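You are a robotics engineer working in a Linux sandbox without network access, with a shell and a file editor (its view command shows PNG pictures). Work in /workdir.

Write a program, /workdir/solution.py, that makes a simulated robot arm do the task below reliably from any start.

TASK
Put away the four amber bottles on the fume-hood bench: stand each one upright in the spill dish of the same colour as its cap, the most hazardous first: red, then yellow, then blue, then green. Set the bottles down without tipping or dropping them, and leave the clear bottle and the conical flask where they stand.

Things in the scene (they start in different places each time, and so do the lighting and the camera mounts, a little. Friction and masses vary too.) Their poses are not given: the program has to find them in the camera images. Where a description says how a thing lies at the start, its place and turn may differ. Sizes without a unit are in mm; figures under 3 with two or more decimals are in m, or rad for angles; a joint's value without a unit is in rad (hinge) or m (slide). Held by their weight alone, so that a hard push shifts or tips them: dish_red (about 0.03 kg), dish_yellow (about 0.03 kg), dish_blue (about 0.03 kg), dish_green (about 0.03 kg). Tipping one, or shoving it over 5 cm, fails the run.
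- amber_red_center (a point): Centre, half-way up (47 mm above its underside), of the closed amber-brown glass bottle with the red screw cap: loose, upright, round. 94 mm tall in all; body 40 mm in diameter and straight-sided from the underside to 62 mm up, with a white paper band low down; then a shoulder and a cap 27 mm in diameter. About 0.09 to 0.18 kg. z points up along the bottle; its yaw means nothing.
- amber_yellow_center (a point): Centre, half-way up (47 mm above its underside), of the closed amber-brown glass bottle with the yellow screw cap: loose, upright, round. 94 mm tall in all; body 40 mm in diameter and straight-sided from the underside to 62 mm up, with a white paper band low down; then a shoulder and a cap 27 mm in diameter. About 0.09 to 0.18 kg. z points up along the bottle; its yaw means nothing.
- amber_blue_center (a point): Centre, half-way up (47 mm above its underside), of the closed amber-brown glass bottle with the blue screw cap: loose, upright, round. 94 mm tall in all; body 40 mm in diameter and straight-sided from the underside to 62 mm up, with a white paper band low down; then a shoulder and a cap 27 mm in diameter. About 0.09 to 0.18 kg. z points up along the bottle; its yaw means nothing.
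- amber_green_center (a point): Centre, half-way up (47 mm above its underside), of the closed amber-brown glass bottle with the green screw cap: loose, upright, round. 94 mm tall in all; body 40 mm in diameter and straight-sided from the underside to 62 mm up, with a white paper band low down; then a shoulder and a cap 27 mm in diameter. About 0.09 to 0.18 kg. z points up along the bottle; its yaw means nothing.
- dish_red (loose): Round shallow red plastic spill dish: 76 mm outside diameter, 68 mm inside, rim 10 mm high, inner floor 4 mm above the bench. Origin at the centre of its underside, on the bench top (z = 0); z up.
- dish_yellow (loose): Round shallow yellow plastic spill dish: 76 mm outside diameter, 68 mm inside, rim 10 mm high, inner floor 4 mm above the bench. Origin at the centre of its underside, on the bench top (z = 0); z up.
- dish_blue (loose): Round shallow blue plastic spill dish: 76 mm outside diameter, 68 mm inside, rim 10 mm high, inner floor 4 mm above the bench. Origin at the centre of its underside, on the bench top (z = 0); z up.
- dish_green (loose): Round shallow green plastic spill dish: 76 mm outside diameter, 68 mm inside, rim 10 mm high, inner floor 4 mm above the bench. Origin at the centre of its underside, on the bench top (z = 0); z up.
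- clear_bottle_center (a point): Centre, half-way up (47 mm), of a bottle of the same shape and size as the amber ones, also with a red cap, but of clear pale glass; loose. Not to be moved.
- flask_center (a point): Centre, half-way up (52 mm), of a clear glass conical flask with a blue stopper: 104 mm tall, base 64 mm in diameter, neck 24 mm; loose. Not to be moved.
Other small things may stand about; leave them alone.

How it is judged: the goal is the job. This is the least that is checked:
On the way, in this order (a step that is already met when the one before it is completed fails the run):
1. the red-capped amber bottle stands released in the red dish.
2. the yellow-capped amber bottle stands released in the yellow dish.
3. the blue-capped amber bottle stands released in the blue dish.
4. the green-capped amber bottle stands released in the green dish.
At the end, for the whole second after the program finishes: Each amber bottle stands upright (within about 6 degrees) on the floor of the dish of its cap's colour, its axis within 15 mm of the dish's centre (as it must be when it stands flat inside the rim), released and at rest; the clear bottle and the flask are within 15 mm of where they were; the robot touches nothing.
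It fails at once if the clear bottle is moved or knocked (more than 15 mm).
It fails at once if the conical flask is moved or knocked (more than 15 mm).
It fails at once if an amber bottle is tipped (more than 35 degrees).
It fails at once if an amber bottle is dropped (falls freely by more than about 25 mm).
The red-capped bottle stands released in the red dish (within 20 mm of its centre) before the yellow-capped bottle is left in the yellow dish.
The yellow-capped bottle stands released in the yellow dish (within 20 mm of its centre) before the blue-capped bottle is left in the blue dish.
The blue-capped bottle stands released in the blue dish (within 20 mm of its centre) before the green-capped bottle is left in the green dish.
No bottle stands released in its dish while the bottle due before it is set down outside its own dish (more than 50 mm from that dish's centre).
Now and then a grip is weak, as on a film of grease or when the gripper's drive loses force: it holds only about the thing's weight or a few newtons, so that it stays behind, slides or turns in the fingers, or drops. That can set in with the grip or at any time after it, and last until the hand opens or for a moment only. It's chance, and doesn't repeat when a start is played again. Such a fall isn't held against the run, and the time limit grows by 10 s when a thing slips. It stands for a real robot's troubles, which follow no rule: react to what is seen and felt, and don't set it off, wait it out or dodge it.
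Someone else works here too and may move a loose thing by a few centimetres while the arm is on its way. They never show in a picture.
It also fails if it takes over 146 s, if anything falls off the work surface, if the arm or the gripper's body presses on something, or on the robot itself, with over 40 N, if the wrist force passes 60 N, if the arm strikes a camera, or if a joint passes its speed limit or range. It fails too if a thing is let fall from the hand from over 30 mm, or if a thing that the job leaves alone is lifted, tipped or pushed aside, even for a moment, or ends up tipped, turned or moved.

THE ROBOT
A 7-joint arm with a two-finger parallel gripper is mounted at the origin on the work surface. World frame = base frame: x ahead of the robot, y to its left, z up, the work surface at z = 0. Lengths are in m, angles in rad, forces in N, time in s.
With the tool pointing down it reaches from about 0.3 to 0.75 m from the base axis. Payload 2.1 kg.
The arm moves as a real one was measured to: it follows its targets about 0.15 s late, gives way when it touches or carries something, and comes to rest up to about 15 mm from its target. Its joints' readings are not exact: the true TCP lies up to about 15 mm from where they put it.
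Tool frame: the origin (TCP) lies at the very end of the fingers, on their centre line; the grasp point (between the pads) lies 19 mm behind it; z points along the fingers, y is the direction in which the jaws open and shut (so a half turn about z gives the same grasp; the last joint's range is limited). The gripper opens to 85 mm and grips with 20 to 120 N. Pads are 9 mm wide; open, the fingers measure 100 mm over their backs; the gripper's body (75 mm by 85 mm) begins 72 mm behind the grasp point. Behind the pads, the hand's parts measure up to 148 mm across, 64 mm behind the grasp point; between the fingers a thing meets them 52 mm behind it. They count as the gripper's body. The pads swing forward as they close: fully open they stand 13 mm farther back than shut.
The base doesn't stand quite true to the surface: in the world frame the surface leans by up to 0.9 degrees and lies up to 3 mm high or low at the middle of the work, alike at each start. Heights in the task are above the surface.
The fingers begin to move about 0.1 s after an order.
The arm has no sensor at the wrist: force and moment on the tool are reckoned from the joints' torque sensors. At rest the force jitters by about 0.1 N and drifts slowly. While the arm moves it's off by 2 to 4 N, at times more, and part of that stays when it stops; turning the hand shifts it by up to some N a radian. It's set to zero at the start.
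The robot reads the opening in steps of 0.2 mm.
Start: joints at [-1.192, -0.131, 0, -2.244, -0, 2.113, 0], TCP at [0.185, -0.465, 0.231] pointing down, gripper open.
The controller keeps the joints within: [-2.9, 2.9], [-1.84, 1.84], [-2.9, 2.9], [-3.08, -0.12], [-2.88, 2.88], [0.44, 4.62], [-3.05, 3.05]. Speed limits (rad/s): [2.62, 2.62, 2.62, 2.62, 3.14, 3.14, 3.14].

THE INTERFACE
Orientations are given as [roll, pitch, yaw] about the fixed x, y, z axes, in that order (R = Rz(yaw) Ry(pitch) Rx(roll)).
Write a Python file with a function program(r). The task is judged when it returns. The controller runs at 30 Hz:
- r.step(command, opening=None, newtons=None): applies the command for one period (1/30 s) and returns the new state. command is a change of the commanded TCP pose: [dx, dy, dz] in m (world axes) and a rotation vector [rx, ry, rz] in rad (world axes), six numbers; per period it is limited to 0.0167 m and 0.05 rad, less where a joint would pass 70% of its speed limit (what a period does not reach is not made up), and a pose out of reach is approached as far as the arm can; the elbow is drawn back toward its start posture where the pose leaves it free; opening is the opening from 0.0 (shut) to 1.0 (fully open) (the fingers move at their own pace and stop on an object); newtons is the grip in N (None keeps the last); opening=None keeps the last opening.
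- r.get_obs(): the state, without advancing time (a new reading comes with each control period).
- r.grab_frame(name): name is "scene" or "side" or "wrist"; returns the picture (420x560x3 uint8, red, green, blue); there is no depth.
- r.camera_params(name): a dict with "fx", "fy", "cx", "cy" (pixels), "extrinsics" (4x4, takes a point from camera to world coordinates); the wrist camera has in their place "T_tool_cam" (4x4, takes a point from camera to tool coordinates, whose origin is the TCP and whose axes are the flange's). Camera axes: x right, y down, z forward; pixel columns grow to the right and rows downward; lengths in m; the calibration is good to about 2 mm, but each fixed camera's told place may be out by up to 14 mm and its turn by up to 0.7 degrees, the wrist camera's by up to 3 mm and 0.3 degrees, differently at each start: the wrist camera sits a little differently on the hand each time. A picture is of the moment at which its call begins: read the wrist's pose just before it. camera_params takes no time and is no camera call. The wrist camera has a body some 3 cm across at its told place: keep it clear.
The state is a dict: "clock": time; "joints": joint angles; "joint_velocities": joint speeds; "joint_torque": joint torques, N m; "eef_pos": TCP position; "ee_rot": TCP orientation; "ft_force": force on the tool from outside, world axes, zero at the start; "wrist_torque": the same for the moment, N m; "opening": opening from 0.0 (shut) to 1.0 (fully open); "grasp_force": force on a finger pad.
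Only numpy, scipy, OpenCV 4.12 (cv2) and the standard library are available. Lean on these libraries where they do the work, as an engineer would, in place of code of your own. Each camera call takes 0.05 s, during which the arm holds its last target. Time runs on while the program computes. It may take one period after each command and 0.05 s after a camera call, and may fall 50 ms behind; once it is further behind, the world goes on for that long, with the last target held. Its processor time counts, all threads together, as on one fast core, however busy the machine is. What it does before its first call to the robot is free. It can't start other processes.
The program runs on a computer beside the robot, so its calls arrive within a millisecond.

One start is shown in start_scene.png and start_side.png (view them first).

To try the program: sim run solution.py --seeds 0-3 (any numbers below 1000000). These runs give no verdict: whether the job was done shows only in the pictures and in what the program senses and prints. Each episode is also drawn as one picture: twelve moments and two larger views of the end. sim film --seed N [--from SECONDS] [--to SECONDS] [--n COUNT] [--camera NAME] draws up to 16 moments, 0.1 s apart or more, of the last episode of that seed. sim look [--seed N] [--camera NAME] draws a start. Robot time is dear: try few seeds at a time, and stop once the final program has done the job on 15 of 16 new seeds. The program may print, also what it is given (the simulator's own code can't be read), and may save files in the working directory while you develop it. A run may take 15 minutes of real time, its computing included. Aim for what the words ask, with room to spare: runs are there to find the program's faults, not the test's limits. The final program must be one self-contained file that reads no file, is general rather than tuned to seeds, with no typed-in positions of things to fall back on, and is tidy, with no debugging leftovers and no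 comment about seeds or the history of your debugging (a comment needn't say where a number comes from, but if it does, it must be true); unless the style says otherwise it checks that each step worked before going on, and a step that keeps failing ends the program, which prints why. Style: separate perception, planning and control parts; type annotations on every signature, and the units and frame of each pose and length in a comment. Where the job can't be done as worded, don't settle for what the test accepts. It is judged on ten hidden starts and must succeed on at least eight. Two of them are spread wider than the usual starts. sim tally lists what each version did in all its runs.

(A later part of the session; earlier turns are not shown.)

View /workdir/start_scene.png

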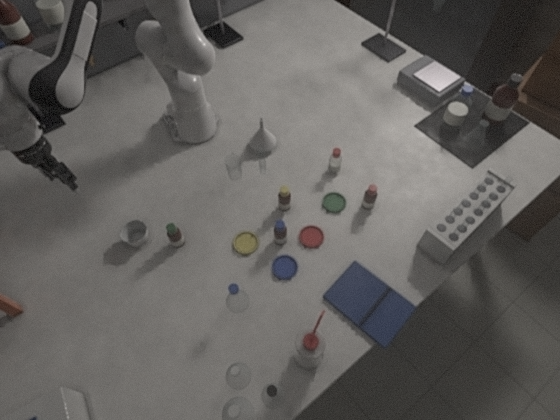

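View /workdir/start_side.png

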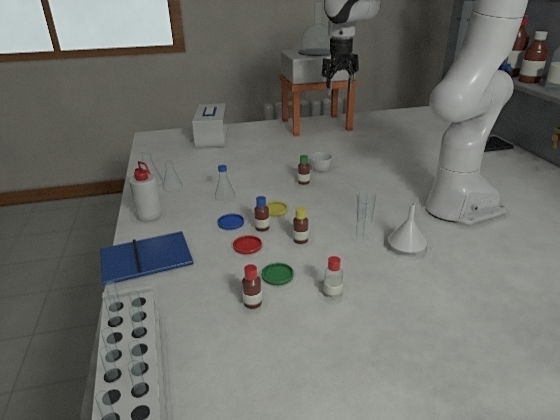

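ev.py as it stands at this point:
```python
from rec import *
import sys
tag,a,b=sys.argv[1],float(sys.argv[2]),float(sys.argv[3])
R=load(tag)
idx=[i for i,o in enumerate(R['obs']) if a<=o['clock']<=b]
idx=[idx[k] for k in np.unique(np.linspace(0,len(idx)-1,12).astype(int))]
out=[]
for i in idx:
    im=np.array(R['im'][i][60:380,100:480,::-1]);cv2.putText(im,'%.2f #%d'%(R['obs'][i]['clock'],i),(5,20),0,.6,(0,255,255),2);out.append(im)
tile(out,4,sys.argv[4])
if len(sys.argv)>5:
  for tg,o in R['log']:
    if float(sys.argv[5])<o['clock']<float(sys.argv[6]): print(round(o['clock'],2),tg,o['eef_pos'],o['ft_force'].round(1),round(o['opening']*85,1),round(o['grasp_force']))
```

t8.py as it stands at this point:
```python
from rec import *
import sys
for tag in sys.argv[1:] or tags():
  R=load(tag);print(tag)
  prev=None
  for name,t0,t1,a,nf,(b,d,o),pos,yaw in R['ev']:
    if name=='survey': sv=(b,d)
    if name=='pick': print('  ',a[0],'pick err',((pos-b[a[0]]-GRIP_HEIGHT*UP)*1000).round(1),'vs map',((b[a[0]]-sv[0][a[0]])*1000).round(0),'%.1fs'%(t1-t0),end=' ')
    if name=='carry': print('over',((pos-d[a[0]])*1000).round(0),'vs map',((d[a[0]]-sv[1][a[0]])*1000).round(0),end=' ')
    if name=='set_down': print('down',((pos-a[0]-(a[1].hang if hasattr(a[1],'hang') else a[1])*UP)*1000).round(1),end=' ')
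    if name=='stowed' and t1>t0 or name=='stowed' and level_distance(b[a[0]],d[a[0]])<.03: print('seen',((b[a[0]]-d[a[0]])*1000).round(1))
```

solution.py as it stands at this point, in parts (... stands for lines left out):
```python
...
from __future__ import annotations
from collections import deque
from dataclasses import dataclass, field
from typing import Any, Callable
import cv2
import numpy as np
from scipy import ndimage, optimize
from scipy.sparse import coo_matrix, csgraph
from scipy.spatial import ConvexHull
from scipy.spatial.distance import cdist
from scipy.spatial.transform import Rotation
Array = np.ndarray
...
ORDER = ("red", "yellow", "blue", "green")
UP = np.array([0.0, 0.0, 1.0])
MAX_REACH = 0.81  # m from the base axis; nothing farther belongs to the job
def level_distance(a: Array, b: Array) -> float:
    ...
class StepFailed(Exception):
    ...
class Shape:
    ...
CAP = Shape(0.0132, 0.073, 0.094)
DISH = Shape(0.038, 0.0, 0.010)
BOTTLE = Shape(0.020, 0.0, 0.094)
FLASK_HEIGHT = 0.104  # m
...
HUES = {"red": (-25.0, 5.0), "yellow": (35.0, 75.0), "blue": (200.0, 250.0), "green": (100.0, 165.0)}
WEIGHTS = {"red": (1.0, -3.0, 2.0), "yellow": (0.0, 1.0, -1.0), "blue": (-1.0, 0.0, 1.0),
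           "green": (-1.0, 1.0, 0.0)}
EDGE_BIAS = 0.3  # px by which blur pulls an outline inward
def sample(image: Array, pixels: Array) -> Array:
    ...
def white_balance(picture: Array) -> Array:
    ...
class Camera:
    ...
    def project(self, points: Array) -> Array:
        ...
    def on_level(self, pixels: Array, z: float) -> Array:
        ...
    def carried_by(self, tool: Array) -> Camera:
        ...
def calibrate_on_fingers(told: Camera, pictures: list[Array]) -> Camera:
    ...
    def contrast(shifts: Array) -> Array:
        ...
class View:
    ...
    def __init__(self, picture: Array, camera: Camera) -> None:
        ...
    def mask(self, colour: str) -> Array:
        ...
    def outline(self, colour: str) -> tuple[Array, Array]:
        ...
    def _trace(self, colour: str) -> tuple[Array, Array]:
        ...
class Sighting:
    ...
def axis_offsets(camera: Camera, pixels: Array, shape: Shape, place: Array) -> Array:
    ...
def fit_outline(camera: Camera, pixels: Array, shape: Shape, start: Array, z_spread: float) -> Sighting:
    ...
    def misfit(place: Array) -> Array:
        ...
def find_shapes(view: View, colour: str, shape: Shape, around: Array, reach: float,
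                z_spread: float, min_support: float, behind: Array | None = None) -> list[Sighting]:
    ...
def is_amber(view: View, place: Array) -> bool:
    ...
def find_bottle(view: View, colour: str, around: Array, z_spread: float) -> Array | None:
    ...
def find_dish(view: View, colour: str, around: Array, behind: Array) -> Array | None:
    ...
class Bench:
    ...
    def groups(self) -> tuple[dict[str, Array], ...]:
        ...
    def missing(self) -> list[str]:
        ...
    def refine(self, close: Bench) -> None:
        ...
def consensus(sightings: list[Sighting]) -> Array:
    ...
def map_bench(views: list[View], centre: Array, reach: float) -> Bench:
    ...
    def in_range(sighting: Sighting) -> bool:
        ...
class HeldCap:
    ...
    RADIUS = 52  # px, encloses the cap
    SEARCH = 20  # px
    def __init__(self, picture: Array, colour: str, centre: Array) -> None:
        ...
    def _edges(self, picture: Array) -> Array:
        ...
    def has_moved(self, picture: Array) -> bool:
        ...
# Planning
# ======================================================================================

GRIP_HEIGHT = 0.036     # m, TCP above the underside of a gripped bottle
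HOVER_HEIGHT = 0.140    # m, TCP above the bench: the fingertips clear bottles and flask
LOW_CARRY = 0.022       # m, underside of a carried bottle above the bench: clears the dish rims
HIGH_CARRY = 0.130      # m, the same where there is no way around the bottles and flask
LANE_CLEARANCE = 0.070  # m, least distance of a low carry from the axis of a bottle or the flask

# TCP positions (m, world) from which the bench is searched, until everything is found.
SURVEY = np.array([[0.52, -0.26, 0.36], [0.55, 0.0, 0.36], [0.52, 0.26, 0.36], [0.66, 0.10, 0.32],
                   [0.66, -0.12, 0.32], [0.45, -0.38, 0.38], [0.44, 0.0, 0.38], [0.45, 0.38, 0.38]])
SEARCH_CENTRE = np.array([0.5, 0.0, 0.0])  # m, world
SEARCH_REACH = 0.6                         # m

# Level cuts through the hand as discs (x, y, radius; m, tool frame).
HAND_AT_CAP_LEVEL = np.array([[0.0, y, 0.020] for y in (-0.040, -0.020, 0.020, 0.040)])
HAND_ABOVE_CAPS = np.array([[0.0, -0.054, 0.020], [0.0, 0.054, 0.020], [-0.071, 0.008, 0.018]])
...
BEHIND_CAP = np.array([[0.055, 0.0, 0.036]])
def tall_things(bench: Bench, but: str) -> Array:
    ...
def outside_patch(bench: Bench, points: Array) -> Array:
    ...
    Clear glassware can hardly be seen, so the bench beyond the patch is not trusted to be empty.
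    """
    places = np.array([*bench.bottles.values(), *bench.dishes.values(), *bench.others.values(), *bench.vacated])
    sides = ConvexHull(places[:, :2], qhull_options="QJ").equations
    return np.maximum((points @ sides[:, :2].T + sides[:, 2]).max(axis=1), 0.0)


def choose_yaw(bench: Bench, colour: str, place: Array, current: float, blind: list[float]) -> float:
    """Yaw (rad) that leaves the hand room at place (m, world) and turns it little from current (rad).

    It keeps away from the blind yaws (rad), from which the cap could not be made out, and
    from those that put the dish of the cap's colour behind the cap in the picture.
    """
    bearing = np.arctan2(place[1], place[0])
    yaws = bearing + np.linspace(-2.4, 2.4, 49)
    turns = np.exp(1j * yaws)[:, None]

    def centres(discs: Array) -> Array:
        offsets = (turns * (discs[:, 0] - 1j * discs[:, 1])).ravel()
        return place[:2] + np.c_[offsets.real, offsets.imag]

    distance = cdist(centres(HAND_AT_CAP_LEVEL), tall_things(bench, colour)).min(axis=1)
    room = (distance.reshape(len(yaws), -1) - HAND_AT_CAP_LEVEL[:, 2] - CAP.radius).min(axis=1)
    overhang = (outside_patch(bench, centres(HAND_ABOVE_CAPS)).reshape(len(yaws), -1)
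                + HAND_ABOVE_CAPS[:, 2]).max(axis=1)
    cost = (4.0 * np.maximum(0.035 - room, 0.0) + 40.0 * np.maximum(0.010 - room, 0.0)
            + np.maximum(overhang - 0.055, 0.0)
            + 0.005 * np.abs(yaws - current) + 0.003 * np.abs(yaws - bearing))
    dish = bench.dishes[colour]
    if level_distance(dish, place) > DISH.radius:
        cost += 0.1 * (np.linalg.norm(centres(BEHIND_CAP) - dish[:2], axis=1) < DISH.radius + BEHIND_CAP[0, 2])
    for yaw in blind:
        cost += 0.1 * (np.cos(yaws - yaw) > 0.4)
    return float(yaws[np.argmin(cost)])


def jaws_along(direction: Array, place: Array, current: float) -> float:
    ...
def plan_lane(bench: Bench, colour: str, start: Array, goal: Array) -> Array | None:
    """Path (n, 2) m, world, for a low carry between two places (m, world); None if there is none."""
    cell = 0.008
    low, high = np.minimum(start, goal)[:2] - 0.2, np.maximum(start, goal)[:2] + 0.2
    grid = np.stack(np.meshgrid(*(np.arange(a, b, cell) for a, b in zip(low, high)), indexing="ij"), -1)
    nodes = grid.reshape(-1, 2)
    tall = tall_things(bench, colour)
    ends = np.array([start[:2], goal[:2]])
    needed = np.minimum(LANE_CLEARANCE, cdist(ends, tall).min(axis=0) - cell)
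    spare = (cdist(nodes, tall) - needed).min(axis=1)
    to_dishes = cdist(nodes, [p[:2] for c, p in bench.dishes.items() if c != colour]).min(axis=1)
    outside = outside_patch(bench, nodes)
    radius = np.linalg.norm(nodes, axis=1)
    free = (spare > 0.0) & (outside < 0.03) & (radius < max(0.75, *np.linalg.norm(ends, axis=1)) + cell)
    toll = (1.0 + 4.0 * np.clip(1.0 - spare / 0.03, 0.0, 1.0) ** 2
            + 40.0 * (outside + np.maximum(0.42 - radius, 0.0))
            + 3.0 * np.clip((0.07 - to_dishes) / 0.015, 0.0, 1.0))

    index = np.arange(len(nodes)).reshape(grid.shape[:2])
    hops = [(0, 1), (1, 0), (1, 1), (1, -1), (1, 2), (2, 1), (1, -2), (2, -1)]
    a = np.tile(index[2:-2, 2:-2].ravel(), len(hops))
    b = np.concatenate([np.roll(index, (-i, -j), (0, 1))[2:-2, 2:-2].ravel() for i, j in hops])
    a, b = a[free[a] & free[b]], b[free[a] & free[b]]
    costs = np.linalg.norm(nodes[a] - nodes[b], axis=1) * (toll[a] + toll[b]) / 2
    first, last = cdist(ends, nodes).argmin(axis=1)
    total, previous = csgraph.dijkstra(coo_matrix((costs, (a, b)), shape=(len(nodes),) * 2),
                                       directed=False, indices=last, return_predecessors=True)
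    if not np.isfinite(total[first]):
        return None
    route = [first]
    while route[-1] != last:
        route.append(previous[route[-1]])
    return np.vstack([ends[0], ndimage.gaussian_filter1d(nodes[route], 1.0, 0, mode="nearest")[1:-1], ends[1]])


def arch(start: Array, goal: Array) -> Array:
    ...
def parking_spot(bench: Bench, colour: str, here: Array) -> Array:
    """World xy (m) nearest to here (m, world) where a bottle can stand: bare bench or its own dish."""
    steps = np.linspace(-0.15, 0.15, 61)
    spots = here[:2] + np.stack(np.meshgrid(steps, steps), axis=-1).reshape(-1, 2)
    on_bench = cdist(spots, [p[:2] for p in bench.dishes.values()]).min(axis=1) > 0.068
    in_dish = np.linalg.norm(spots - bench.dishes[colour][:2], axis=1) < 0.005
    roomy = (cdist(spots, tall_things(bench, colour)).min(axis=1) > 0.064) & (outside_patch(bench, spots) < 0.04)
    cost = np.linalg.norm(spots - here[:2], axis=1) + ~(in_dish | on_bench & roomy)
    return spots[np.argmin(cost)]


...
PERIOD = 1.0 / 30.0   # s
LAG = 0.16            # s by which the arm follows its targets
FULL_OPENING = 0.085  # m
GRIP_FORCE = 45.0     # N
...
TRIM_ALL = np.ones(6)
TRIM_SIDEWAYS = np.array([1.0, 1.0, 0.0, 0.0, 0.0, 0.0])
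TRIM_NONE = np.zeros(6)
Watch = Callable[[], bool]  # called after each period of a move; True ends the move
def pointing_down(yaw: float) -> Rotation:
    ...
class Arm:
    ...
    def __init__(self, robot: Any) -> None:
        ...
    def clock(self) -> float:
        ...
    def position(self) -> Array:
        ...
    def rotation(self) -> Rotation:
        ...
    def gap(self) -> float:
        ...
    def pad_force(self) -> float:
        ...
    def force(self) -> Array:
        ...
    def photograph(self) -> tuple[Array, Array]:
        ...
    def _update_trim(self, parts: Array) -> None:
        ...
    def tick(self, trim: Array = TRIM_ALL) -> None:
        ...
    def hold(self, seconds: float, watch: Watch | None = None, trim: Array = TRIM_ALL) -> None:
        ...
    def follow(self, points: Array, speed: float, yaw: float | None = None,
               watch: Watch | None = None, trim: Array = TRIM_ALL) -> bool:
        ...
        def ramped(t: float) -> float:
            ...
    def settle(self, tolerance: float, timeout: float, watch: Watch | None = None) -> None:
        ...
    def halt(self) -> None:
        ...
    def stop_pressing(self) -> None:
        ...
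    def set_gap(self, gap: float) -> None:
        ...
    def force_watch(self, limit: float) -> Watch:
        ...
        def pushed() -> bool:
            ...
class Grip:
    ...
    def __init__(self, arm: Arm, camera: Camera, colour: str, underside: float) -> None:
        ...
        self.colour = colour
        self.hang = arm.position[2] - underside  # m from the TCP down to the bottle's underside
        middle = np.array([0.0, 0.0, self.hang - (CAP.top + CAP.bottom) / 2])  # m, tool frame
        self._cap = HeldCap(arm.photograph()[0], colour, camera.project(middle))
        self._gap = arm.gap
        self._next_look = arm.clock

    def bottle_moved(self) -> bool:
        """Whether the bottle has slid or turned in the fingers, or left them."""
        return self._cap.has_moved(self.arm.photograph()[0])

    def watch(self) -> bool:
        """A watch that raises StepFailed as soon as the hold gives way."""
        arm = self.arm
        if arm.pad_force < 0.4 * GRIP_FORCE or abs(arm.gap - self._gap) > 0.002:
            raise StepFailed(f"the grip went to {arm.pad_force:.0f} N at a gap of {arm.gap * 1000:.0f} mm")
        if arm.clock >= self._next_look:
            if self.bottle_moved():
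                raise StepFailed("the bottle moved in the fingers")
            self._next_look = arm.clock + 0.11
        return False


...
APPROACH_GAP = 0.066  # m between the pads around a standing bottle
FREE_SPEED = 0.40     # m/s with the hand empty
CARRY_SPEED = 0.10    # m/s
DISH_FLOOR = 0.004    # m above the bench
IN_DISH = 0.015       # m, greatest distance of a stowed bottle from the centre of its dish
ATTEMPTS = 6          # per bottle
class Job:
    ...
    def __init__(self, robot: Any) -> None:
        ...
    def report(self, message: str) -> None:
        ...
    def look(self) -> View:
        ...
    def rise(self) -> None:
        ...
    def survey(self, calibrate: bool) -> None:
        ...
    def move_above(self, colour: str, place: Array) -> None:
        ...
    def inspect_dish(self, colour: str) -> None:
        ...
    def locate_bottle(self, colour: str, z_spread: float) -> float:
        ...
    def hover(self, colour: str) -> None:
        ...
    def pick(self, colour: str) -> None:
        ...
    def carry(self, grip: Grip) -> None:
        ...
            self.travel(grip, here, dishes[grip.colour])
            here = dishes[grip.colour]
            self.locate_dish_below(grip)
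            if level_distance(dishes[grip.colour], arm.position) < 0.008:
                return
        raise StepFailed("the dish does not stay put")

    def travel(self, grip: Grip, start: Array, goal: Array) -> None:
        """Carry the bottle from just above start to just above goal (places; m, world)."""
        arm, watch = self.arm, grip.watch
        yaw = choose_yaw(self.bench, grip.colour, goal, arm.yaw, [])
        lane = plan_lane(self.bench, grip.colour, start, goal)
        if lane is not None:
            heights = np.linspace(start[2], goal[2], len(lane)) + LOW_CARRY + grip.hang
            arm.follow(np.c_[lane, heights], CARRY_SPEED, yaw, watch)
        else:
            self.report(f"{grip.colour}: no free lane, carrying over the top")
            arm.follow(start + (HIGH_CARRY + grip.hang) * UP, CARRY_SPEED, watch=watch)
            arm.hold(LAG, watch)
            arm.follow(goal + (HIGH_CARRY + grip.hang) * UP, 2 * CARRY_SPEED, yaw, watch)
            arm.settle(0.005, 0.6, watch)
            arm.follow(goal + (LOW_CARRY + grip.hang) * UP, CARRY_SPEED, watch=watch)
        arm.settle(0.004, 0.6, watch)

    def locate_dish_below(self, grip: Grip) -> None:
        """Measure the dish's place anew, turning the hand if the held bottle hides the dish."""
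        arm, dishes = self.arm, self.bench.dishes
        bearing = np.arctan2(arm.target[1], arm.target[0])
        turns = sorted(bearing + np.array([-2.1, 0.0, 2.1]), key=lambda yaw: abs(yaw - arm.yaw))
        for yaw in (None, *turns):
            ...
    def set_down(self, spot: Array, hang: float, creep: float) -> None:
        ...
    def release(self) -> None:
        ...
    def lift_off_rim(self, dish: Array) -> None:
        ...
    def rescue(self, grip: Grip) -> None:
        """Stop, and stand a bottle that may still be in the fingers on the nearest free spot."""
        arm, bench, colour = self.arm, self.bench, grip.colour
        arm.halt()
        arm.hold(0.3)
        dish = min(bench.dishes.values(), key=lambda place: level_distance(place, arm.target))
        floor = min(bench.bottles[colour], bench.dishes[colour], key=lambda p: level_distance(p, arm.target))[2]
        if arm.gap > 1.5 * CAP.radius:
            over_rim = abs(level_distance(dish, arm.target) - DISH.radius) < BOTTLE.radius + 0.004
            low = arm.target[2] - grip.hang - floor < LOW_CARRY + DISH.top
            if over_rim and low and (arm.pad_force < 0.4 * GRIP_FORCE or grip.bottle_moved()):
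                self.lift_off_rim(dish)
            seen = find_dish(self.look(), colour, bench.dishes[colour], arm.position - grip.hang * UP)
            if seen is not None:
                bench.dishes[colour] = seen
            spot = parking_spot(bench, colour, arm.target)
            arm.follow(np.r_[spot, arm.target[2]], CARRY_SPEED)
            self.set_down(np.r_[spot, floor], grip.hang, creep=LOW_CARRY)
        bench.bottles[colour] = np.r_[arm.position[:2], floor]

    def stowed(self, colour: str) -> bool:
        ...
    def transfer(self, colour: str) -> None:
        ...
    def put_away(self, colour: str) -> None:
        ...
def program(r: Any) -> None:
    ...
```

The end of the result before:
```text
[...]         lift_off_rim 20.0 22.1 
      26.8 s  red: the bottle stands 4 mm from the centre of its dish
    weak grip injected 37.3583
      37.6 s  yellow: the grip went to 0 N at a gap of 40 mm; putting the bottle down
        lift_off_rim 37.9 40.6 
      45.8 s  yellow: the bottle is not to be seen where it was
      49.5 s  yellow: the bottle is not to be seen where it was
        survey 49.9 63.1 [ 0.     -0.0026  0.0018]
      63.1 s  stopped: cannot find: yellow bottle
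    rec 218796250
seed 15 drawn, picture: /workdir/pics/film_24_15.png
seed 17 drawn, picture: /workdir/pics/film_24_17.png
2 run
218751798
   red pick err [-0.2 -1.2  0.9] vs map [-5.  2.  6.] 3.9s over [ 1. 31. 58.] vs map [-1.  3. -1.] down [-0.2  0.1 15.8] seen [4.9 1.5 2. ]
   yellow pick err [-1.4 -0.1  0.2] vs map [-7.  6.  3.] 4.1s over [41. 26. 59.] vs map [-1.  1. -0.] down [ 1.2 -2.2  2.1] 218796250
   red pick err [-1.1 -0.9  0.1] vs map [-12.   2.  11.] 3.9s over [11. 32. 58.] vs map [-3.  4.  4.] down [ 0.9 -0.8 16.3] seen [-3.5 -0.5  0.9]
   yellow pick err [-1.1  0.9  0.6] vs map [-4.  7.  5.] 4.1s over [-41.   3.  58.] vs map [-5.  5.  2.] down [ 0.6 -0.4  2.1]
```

```bash
cd /workdir; sim film --seed 17 --from 40.4 --to 46.4 --n 16 --camera wrist;sim film --seed 15 --from 37.2 --to 43.2 --n 16 --camera wrist;  python3 ev.py 218751798 40 52 m0.png 40.5 41
```

View /workdir/pics/part_5_17.png

View /workdir/pics/part_6_15.png

```text
picture: /workdir/pics/part_5_17.png
picture: /workdir/pics/part_6_15.png
40.52 [ 0.4711 -0.1305  0.0628] [ 0.4826 -0.124   0.0633] [1.9 1.4 0.1] 37.9 48
40.55 [ 0.4637 -0.1343  0.0628] [ 0.4794 -0.1254  0.0633] [1.7 0.2 0.4] 37.9 48
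40.63 [ 0.4607 -0.1359  0.0628] [ 0.4723 -0.1286  0.0631] [1.6 1.7 1.2] 39.1 14
40.67 [ 0.4723 -0.1286  0.0631] [ 0.4693 -0.1301  0.063 ] [0.6 1.3 0. ] 40.4 0
40.7 [ 0.4723 -0.1286  0.0631] [ 0.4666 -0.1317  0.0631] [2.2 0.4 1.3] 40.6 0
40.73 [ 0.4723 -0.1286  0.0631] [ 0.4647 -0.1328  0.0635] [ 0.3 -1.5  0. ] 40.6 0
40.77 [ 0.4723 -0.1286  0.0631] [ 0.4642 -0.133   0.0644] [-1.7  0.3  1.4] 40.6 0
40.8 [ 0.4723 -0.1286  0.0631] [ 0.4651 -0.1324  0.0654] [ 1.8 -0.1  2.4] 40.6 0
40.83 [ 0.4723 -0.1286  0.0631] [ 0.4663 -0.1312  0.0664] [ 1.  -0.2  3.4] 40.6 0
40.87 [ 0.4723 -0.1286  0.0631] [ 0.4672 -0.1298  0.067 ] [2.6 0.3 1.3] 40.6 0
40.9 [ 0.4723 -0.1286  0.0631] [ 0.4677 -0.1285  0.0672] [2.5 0.9 0.5] 40.6 0
40.93 [ 0.4723 -0.1286  0.0631] [ 0.4679 -0.1274  0.0671] [ 2.1  1.7 -0.2] 40.6 0
40.97 [ 0.4723 -0.1286  0.0631] [ 0.4683 -0.1263  0.0671] [1.3 1.8 0.6] 40.6 0
```

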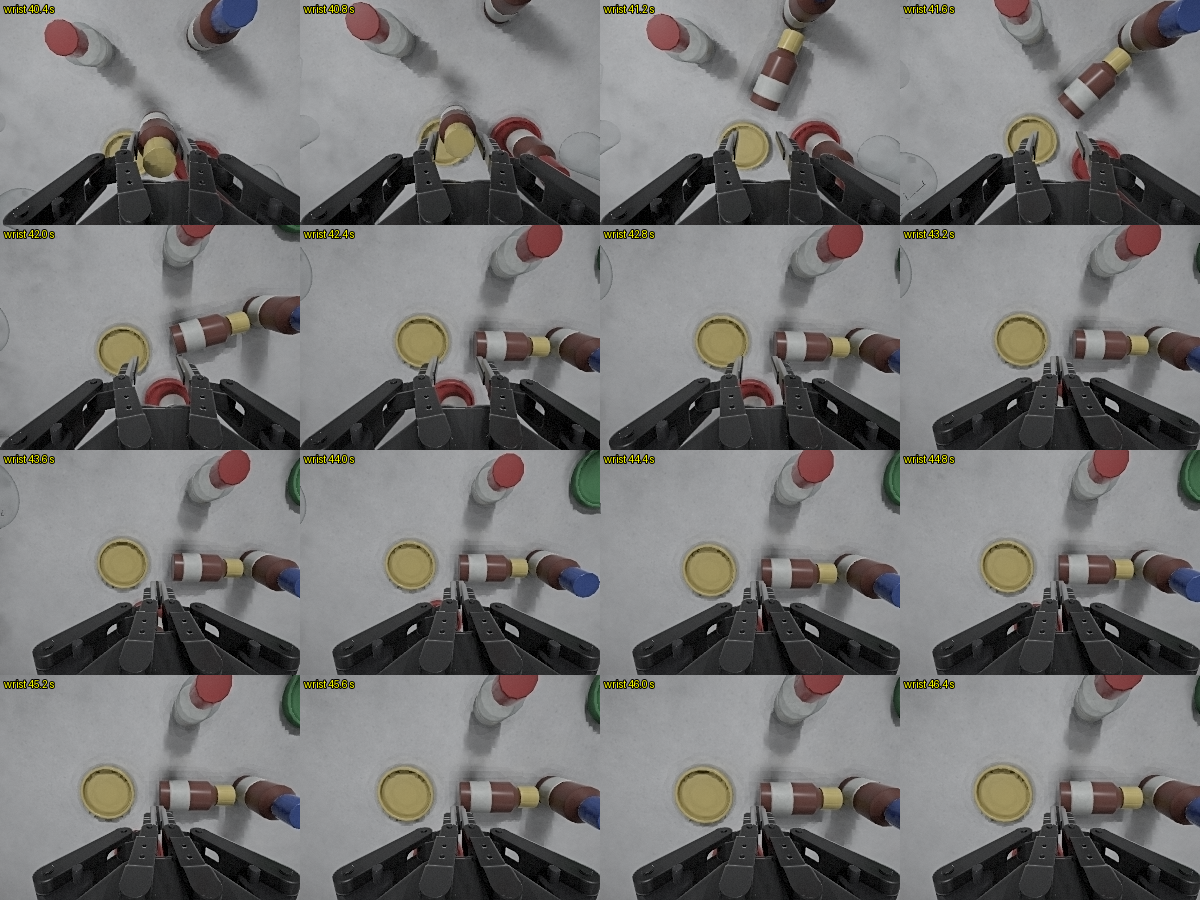

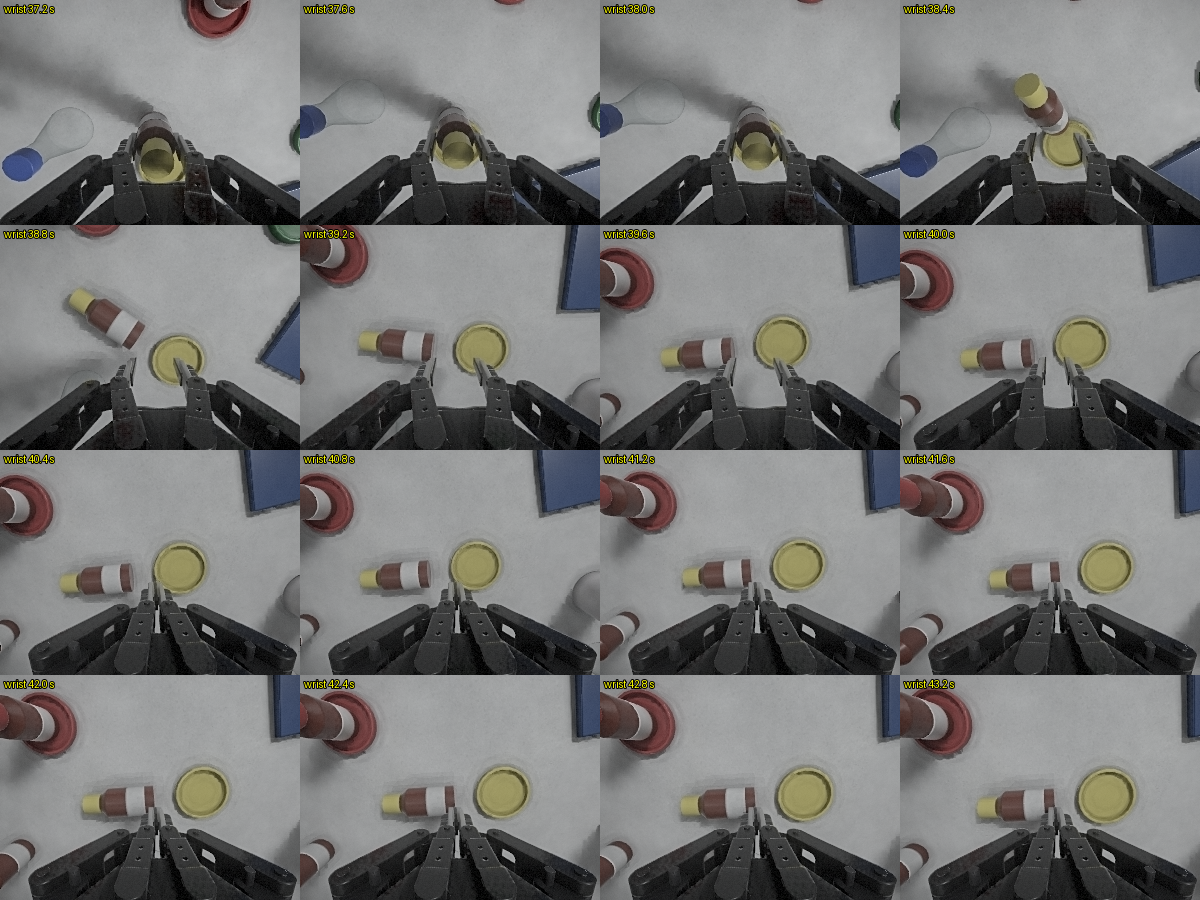

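```bash
cd /workdir; python3 - <<'E'
s=open('solution.py').read()
def rep(a,b,n=1):
    global s
    assert s.count(a)>=1,a
    s=s.replace(a,b)
def between(a,b,new):
    global s
    i=s.index(a);j=s.index(b,i);s=s[:i]+new+s[j:]
rep("current: float, blind: list[float]) -> float:","current: float, blind: list[float],\n               heading: Array | None = None) -> float:")
rep('''behind the cap in the picture.
    """''','''behind the cap in the picture.
    Given a heading (xy, world), it favours yaws that put the jaws along it.
    """''')
rep('''    return float(yaws[np.argmin(cost)])
''','''    if heading is not None:
        cost += 0.08 * np.cos(yaws - np.arctan2(heading[1], heading[0])) ** 2
    return float(yaws[np.argmin(cost)])
''')
between("    def travel(","        else:\n            self.report(f\"{grip.colour}: no free",'''    def travel(self, grip: Grip, start: Array, goal: Array) -> None:
        """Carry the bottle from just above start to just above goal (places; m, world).

        It crosses the dish's rim with a pad ahead and a pad behind, which brace it should it sink.
        """
        arm, watch = self.arm, grip.watch
        yaw = choose_yaw(self.bench, grip.colour, goal, arm.yaw, [])
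        lane = plan_lane(self.bench, grip.colour, start, goal)
        if lane is not None:
            path = np.c_[lane, np.linspace(start[2], goal[2], len(lane)) + LOW_CARRY + grip.hang]
            before_rim = np.flatnonzero(np.linalg.norm(lane - goal[:2], axis=1) > BESIDE_DISH)
            if len(before_rim):
                gate = before_rim[-1]
                yaw = choose_yaw(self.bench, grip.colour, goal, arm.yaw, [], goal[:2] - lane[gate])
                arm.follow(path[:gate + 1], CARRY_SPEED, yaw, watch)
                path = path[gate + 1:]
            arm.follow(path, CARRY_SPEED, yaw, watch)
''')
rep(".min(axis=1) > 0.068\n",".min(axis=1) > BESIDE_DISH\n")
rep("np.clip((0.07 - to_dishes)","np.clip((BESIDE_DISH - to_dishes)")
rep('''or the flask

# TCP''','''or the flask
BESIDE_DISH = 0.068     # m between the centres of a dish and of a bottle that is clear of its rim

# TCP''')
between("        if arm.gap > 1.5 * CAP.radius:","            seen = find_dish",'''        over_rim = abs(level_distance(dish, arm.target) - DISH.radius) < BOTTLE.radius + 0.004
        low = arm.target[2] - grip.hang - floor < LOW_CARRY + DISH.top
        if over_rim and low and grip.has_bottle() and (grip.is_weak() or grip.bottle_moved()):
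            self.lift_off_rim(dish)
        if grip.has_bottle():
''')
rep('''    def bottle_moved(self)''','''    def has_bottle(self) -> bool:
        """Whether some part of the bottle is still between the pads."""
        return self.arm.gap > 1.5 * CAP.radius

    def is_weak(self) -> bool:
        """Whether the pads press much less than they were told to."""
        return self.arm.pad_force < 0.4 * GRIP_FORCE

    def bottle_moved(self)''')
rep("if arm.pad_force < 0.4 * GRIP_FORCE or abs","if self.is_weak() or abs")
open('solution.py','w').write(s)
E
mv data/run_* old/; python3 mkdev.py x_inj.py; cp dev.py inj.py; sim run inj.py --seeds 17,15; python3 t8.py
```

```text
seed 17: ran (107.68 s, 0.25 s of it while the program computed)
  peaks (forces smoothed over 0.04 s; joint_speed as a share of its limit): {'wrist_N': 10.74, 'joint_speed': 0.44}
  printed:
        survey 0.0 4.9 [ 0.0012 -0.0002  0.0018]
    weak grip injected 19.8583
      20.0 s  red: the grip went to 13 N at a gap of 39 mm; putting the bottle down
        lift_off_rim 20.3 21.9 
      37.4 s  red: the bottle stands 1 mm from the centre of its dish
    weak grip injected 52.0417
      52.2 s  yellow: the grip went to 14 N at a gap of 39 mm; putting the bottle down
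        lift_off_rim 52.5 54.0 
      69.7 s  yellow: the bottle stands 2 mm from the centre of its dish
    weak grip injected 84.0583
      84.3 s  blue: the grip went to 0 N at a gap of 40 mm; putting the bottle down
        lift_off_rim 84.6 86.1 
      91.1 s  blue: the bottle stands 6 mm from the centre of its dish
    weak grip injected 100.875
     101.0 s  green: the grip went to 12 N at a gap of 39 mm; putting the bottle down
     106.2 s  green: the bottle stands 6 mm from the centre of its dish
     106.2 s  all four bottles are in their dishes
    rec 219357653
seed 15: ran (94.03 s, 0.27 s of it while the program computed)
  peaks (forces smoothed over 0.04 s; joint_speed as a share of its limit): {'wrist_N': 10.68, 'joint_speed': 0.65}
  printed:
        survey 0.0 4.9 [ 0.     -0.0026  0.0018]
    weak grip injected 20.0
      20.1 s  red: the grip went to 14 N at a gap of 39 mm; putting the bottle down
        lift_off_rim 20.4 22.0 
      26.6 s  red: the bottle stands 5 mm from the centre of its dish
    weak grip injected 37.5833
      37.7 s  yellow: the grip went to 13 N at a gap of 39 mm; putting the bottle down
        lift_off_rim 38.0 39.5 
      55.1 s  yellow: the bottle stands 1 mm from the centre of its dish
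    weak grip injected 70.1167
      70.2 s  blue: the grip went to 13 N at a gap of 39 mm; putting the bottle down
        lift_off_rim 70.5 72.1 
      75.7 s  blue: the bottle stands 5 mm from the centre of its dish
    weak grip injected 87.2167
      87.3 s  green: the grip went to 6 N at a gap of 40 mm; putting the bottle down
      92.6 s  green: the bottle stands 5 mm from the centre of its dish
      92.6 s  all four bottles are in their dishes
    rec 219479197
seed 15 drawn, picture: /workdir/pics/film_26_15.png
seed 17 drawn, picture: /workdir/pics/film_26_17.png
2 run
219357653
   red pick err [-0.4 -1.1  0.6] vs map [-5.  2.  6.] 3.9s over [-4. 38. 59.] vs map [-1.  3. -1.] down [-0.1 -0.1 15.4]    red pick err [-1.5  0.5  0.3] vs map [ 137. -379.    1.] 4.3s over [ 0.  1. 58.] vs map [-0.  5. -2.] down [ 0.4  0.3 -1.5] seen [0.6 0.7 2.4]
   yellow pick err [-1.4 -0.1  0.2] vs map [-7.  6.  3.] 4.1s over [40. 22. 56.] vs map [-1.  1. -0.] down [ 0.2 -0.   7. ]    yellow pick err [-1.2  0.5  0.5] vs map [-207. -166.    2.] 4.2s over [-1.  2. 58.] vs map [-1.  2. -1.] down [ 0.2 -0.5 -0.2] seen [-0.9 -1.7  2.6]
   blue pick err [-1.6  0.5  0.3] vs map [-4.  6.  2.] 4.4s over [ -2. -19.  57.] vs map [-8.  2.  7.] down [-0.4 -0.2 21.2] seen [ 5.4 -3.1  0.1]
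   green pick err [-1.  -0.9 -0. ] vs map [-5.  6.  4.] 4.1s over [-7.  9. 58.] vs map [-4.  3.  7.] down [ 0.   0.1 -7.9] seen [ 0.3  6.1 -2.3]
219479197
   red pick err [-0.9 -0.8  0.4] vs map [-12.   2.  11.] 4.0s over [11. 30. 59.] vs map [-3.  4.  4.] down [ 0.6 -0.6 17.3] seen [ 4.3 -1.8  1.9]
   yellow pick err [-1.2  0.8  0.6] vs map [-4.  7.  4.] 4.1s over [-44.   1.  61.] vs map [-5.  5.  2.] down [-0.4 -0.  17.2]    yellow pick err [-0.  -0.2 -0.2] vs map [137.  21.   5.] 4.1s over [-1. -1. 56.] vs map [-4.  7. -0.] down [-0.1 -0.5  0.1] seen [-0.5 -1.   0.8]
   blue pick err [-0.4  1.5  0.3] vs map [-2.  6.  4.] 4.0s over [  3. -19.  60.] vs map [-4.  3.  9.] down [-1.  -0.4 24.6] seen [-0.4 -5.4  1.3]
   green pick err [-1.1 -0.5 -0.1] vs map [-9.  5.  8.] 4.2s over [-9. 10. 58.] vs map [-9.  4. 13.] down [ 0.2 -0.1 -7. ] seen [ 0.5  4.8 -1.4]
```

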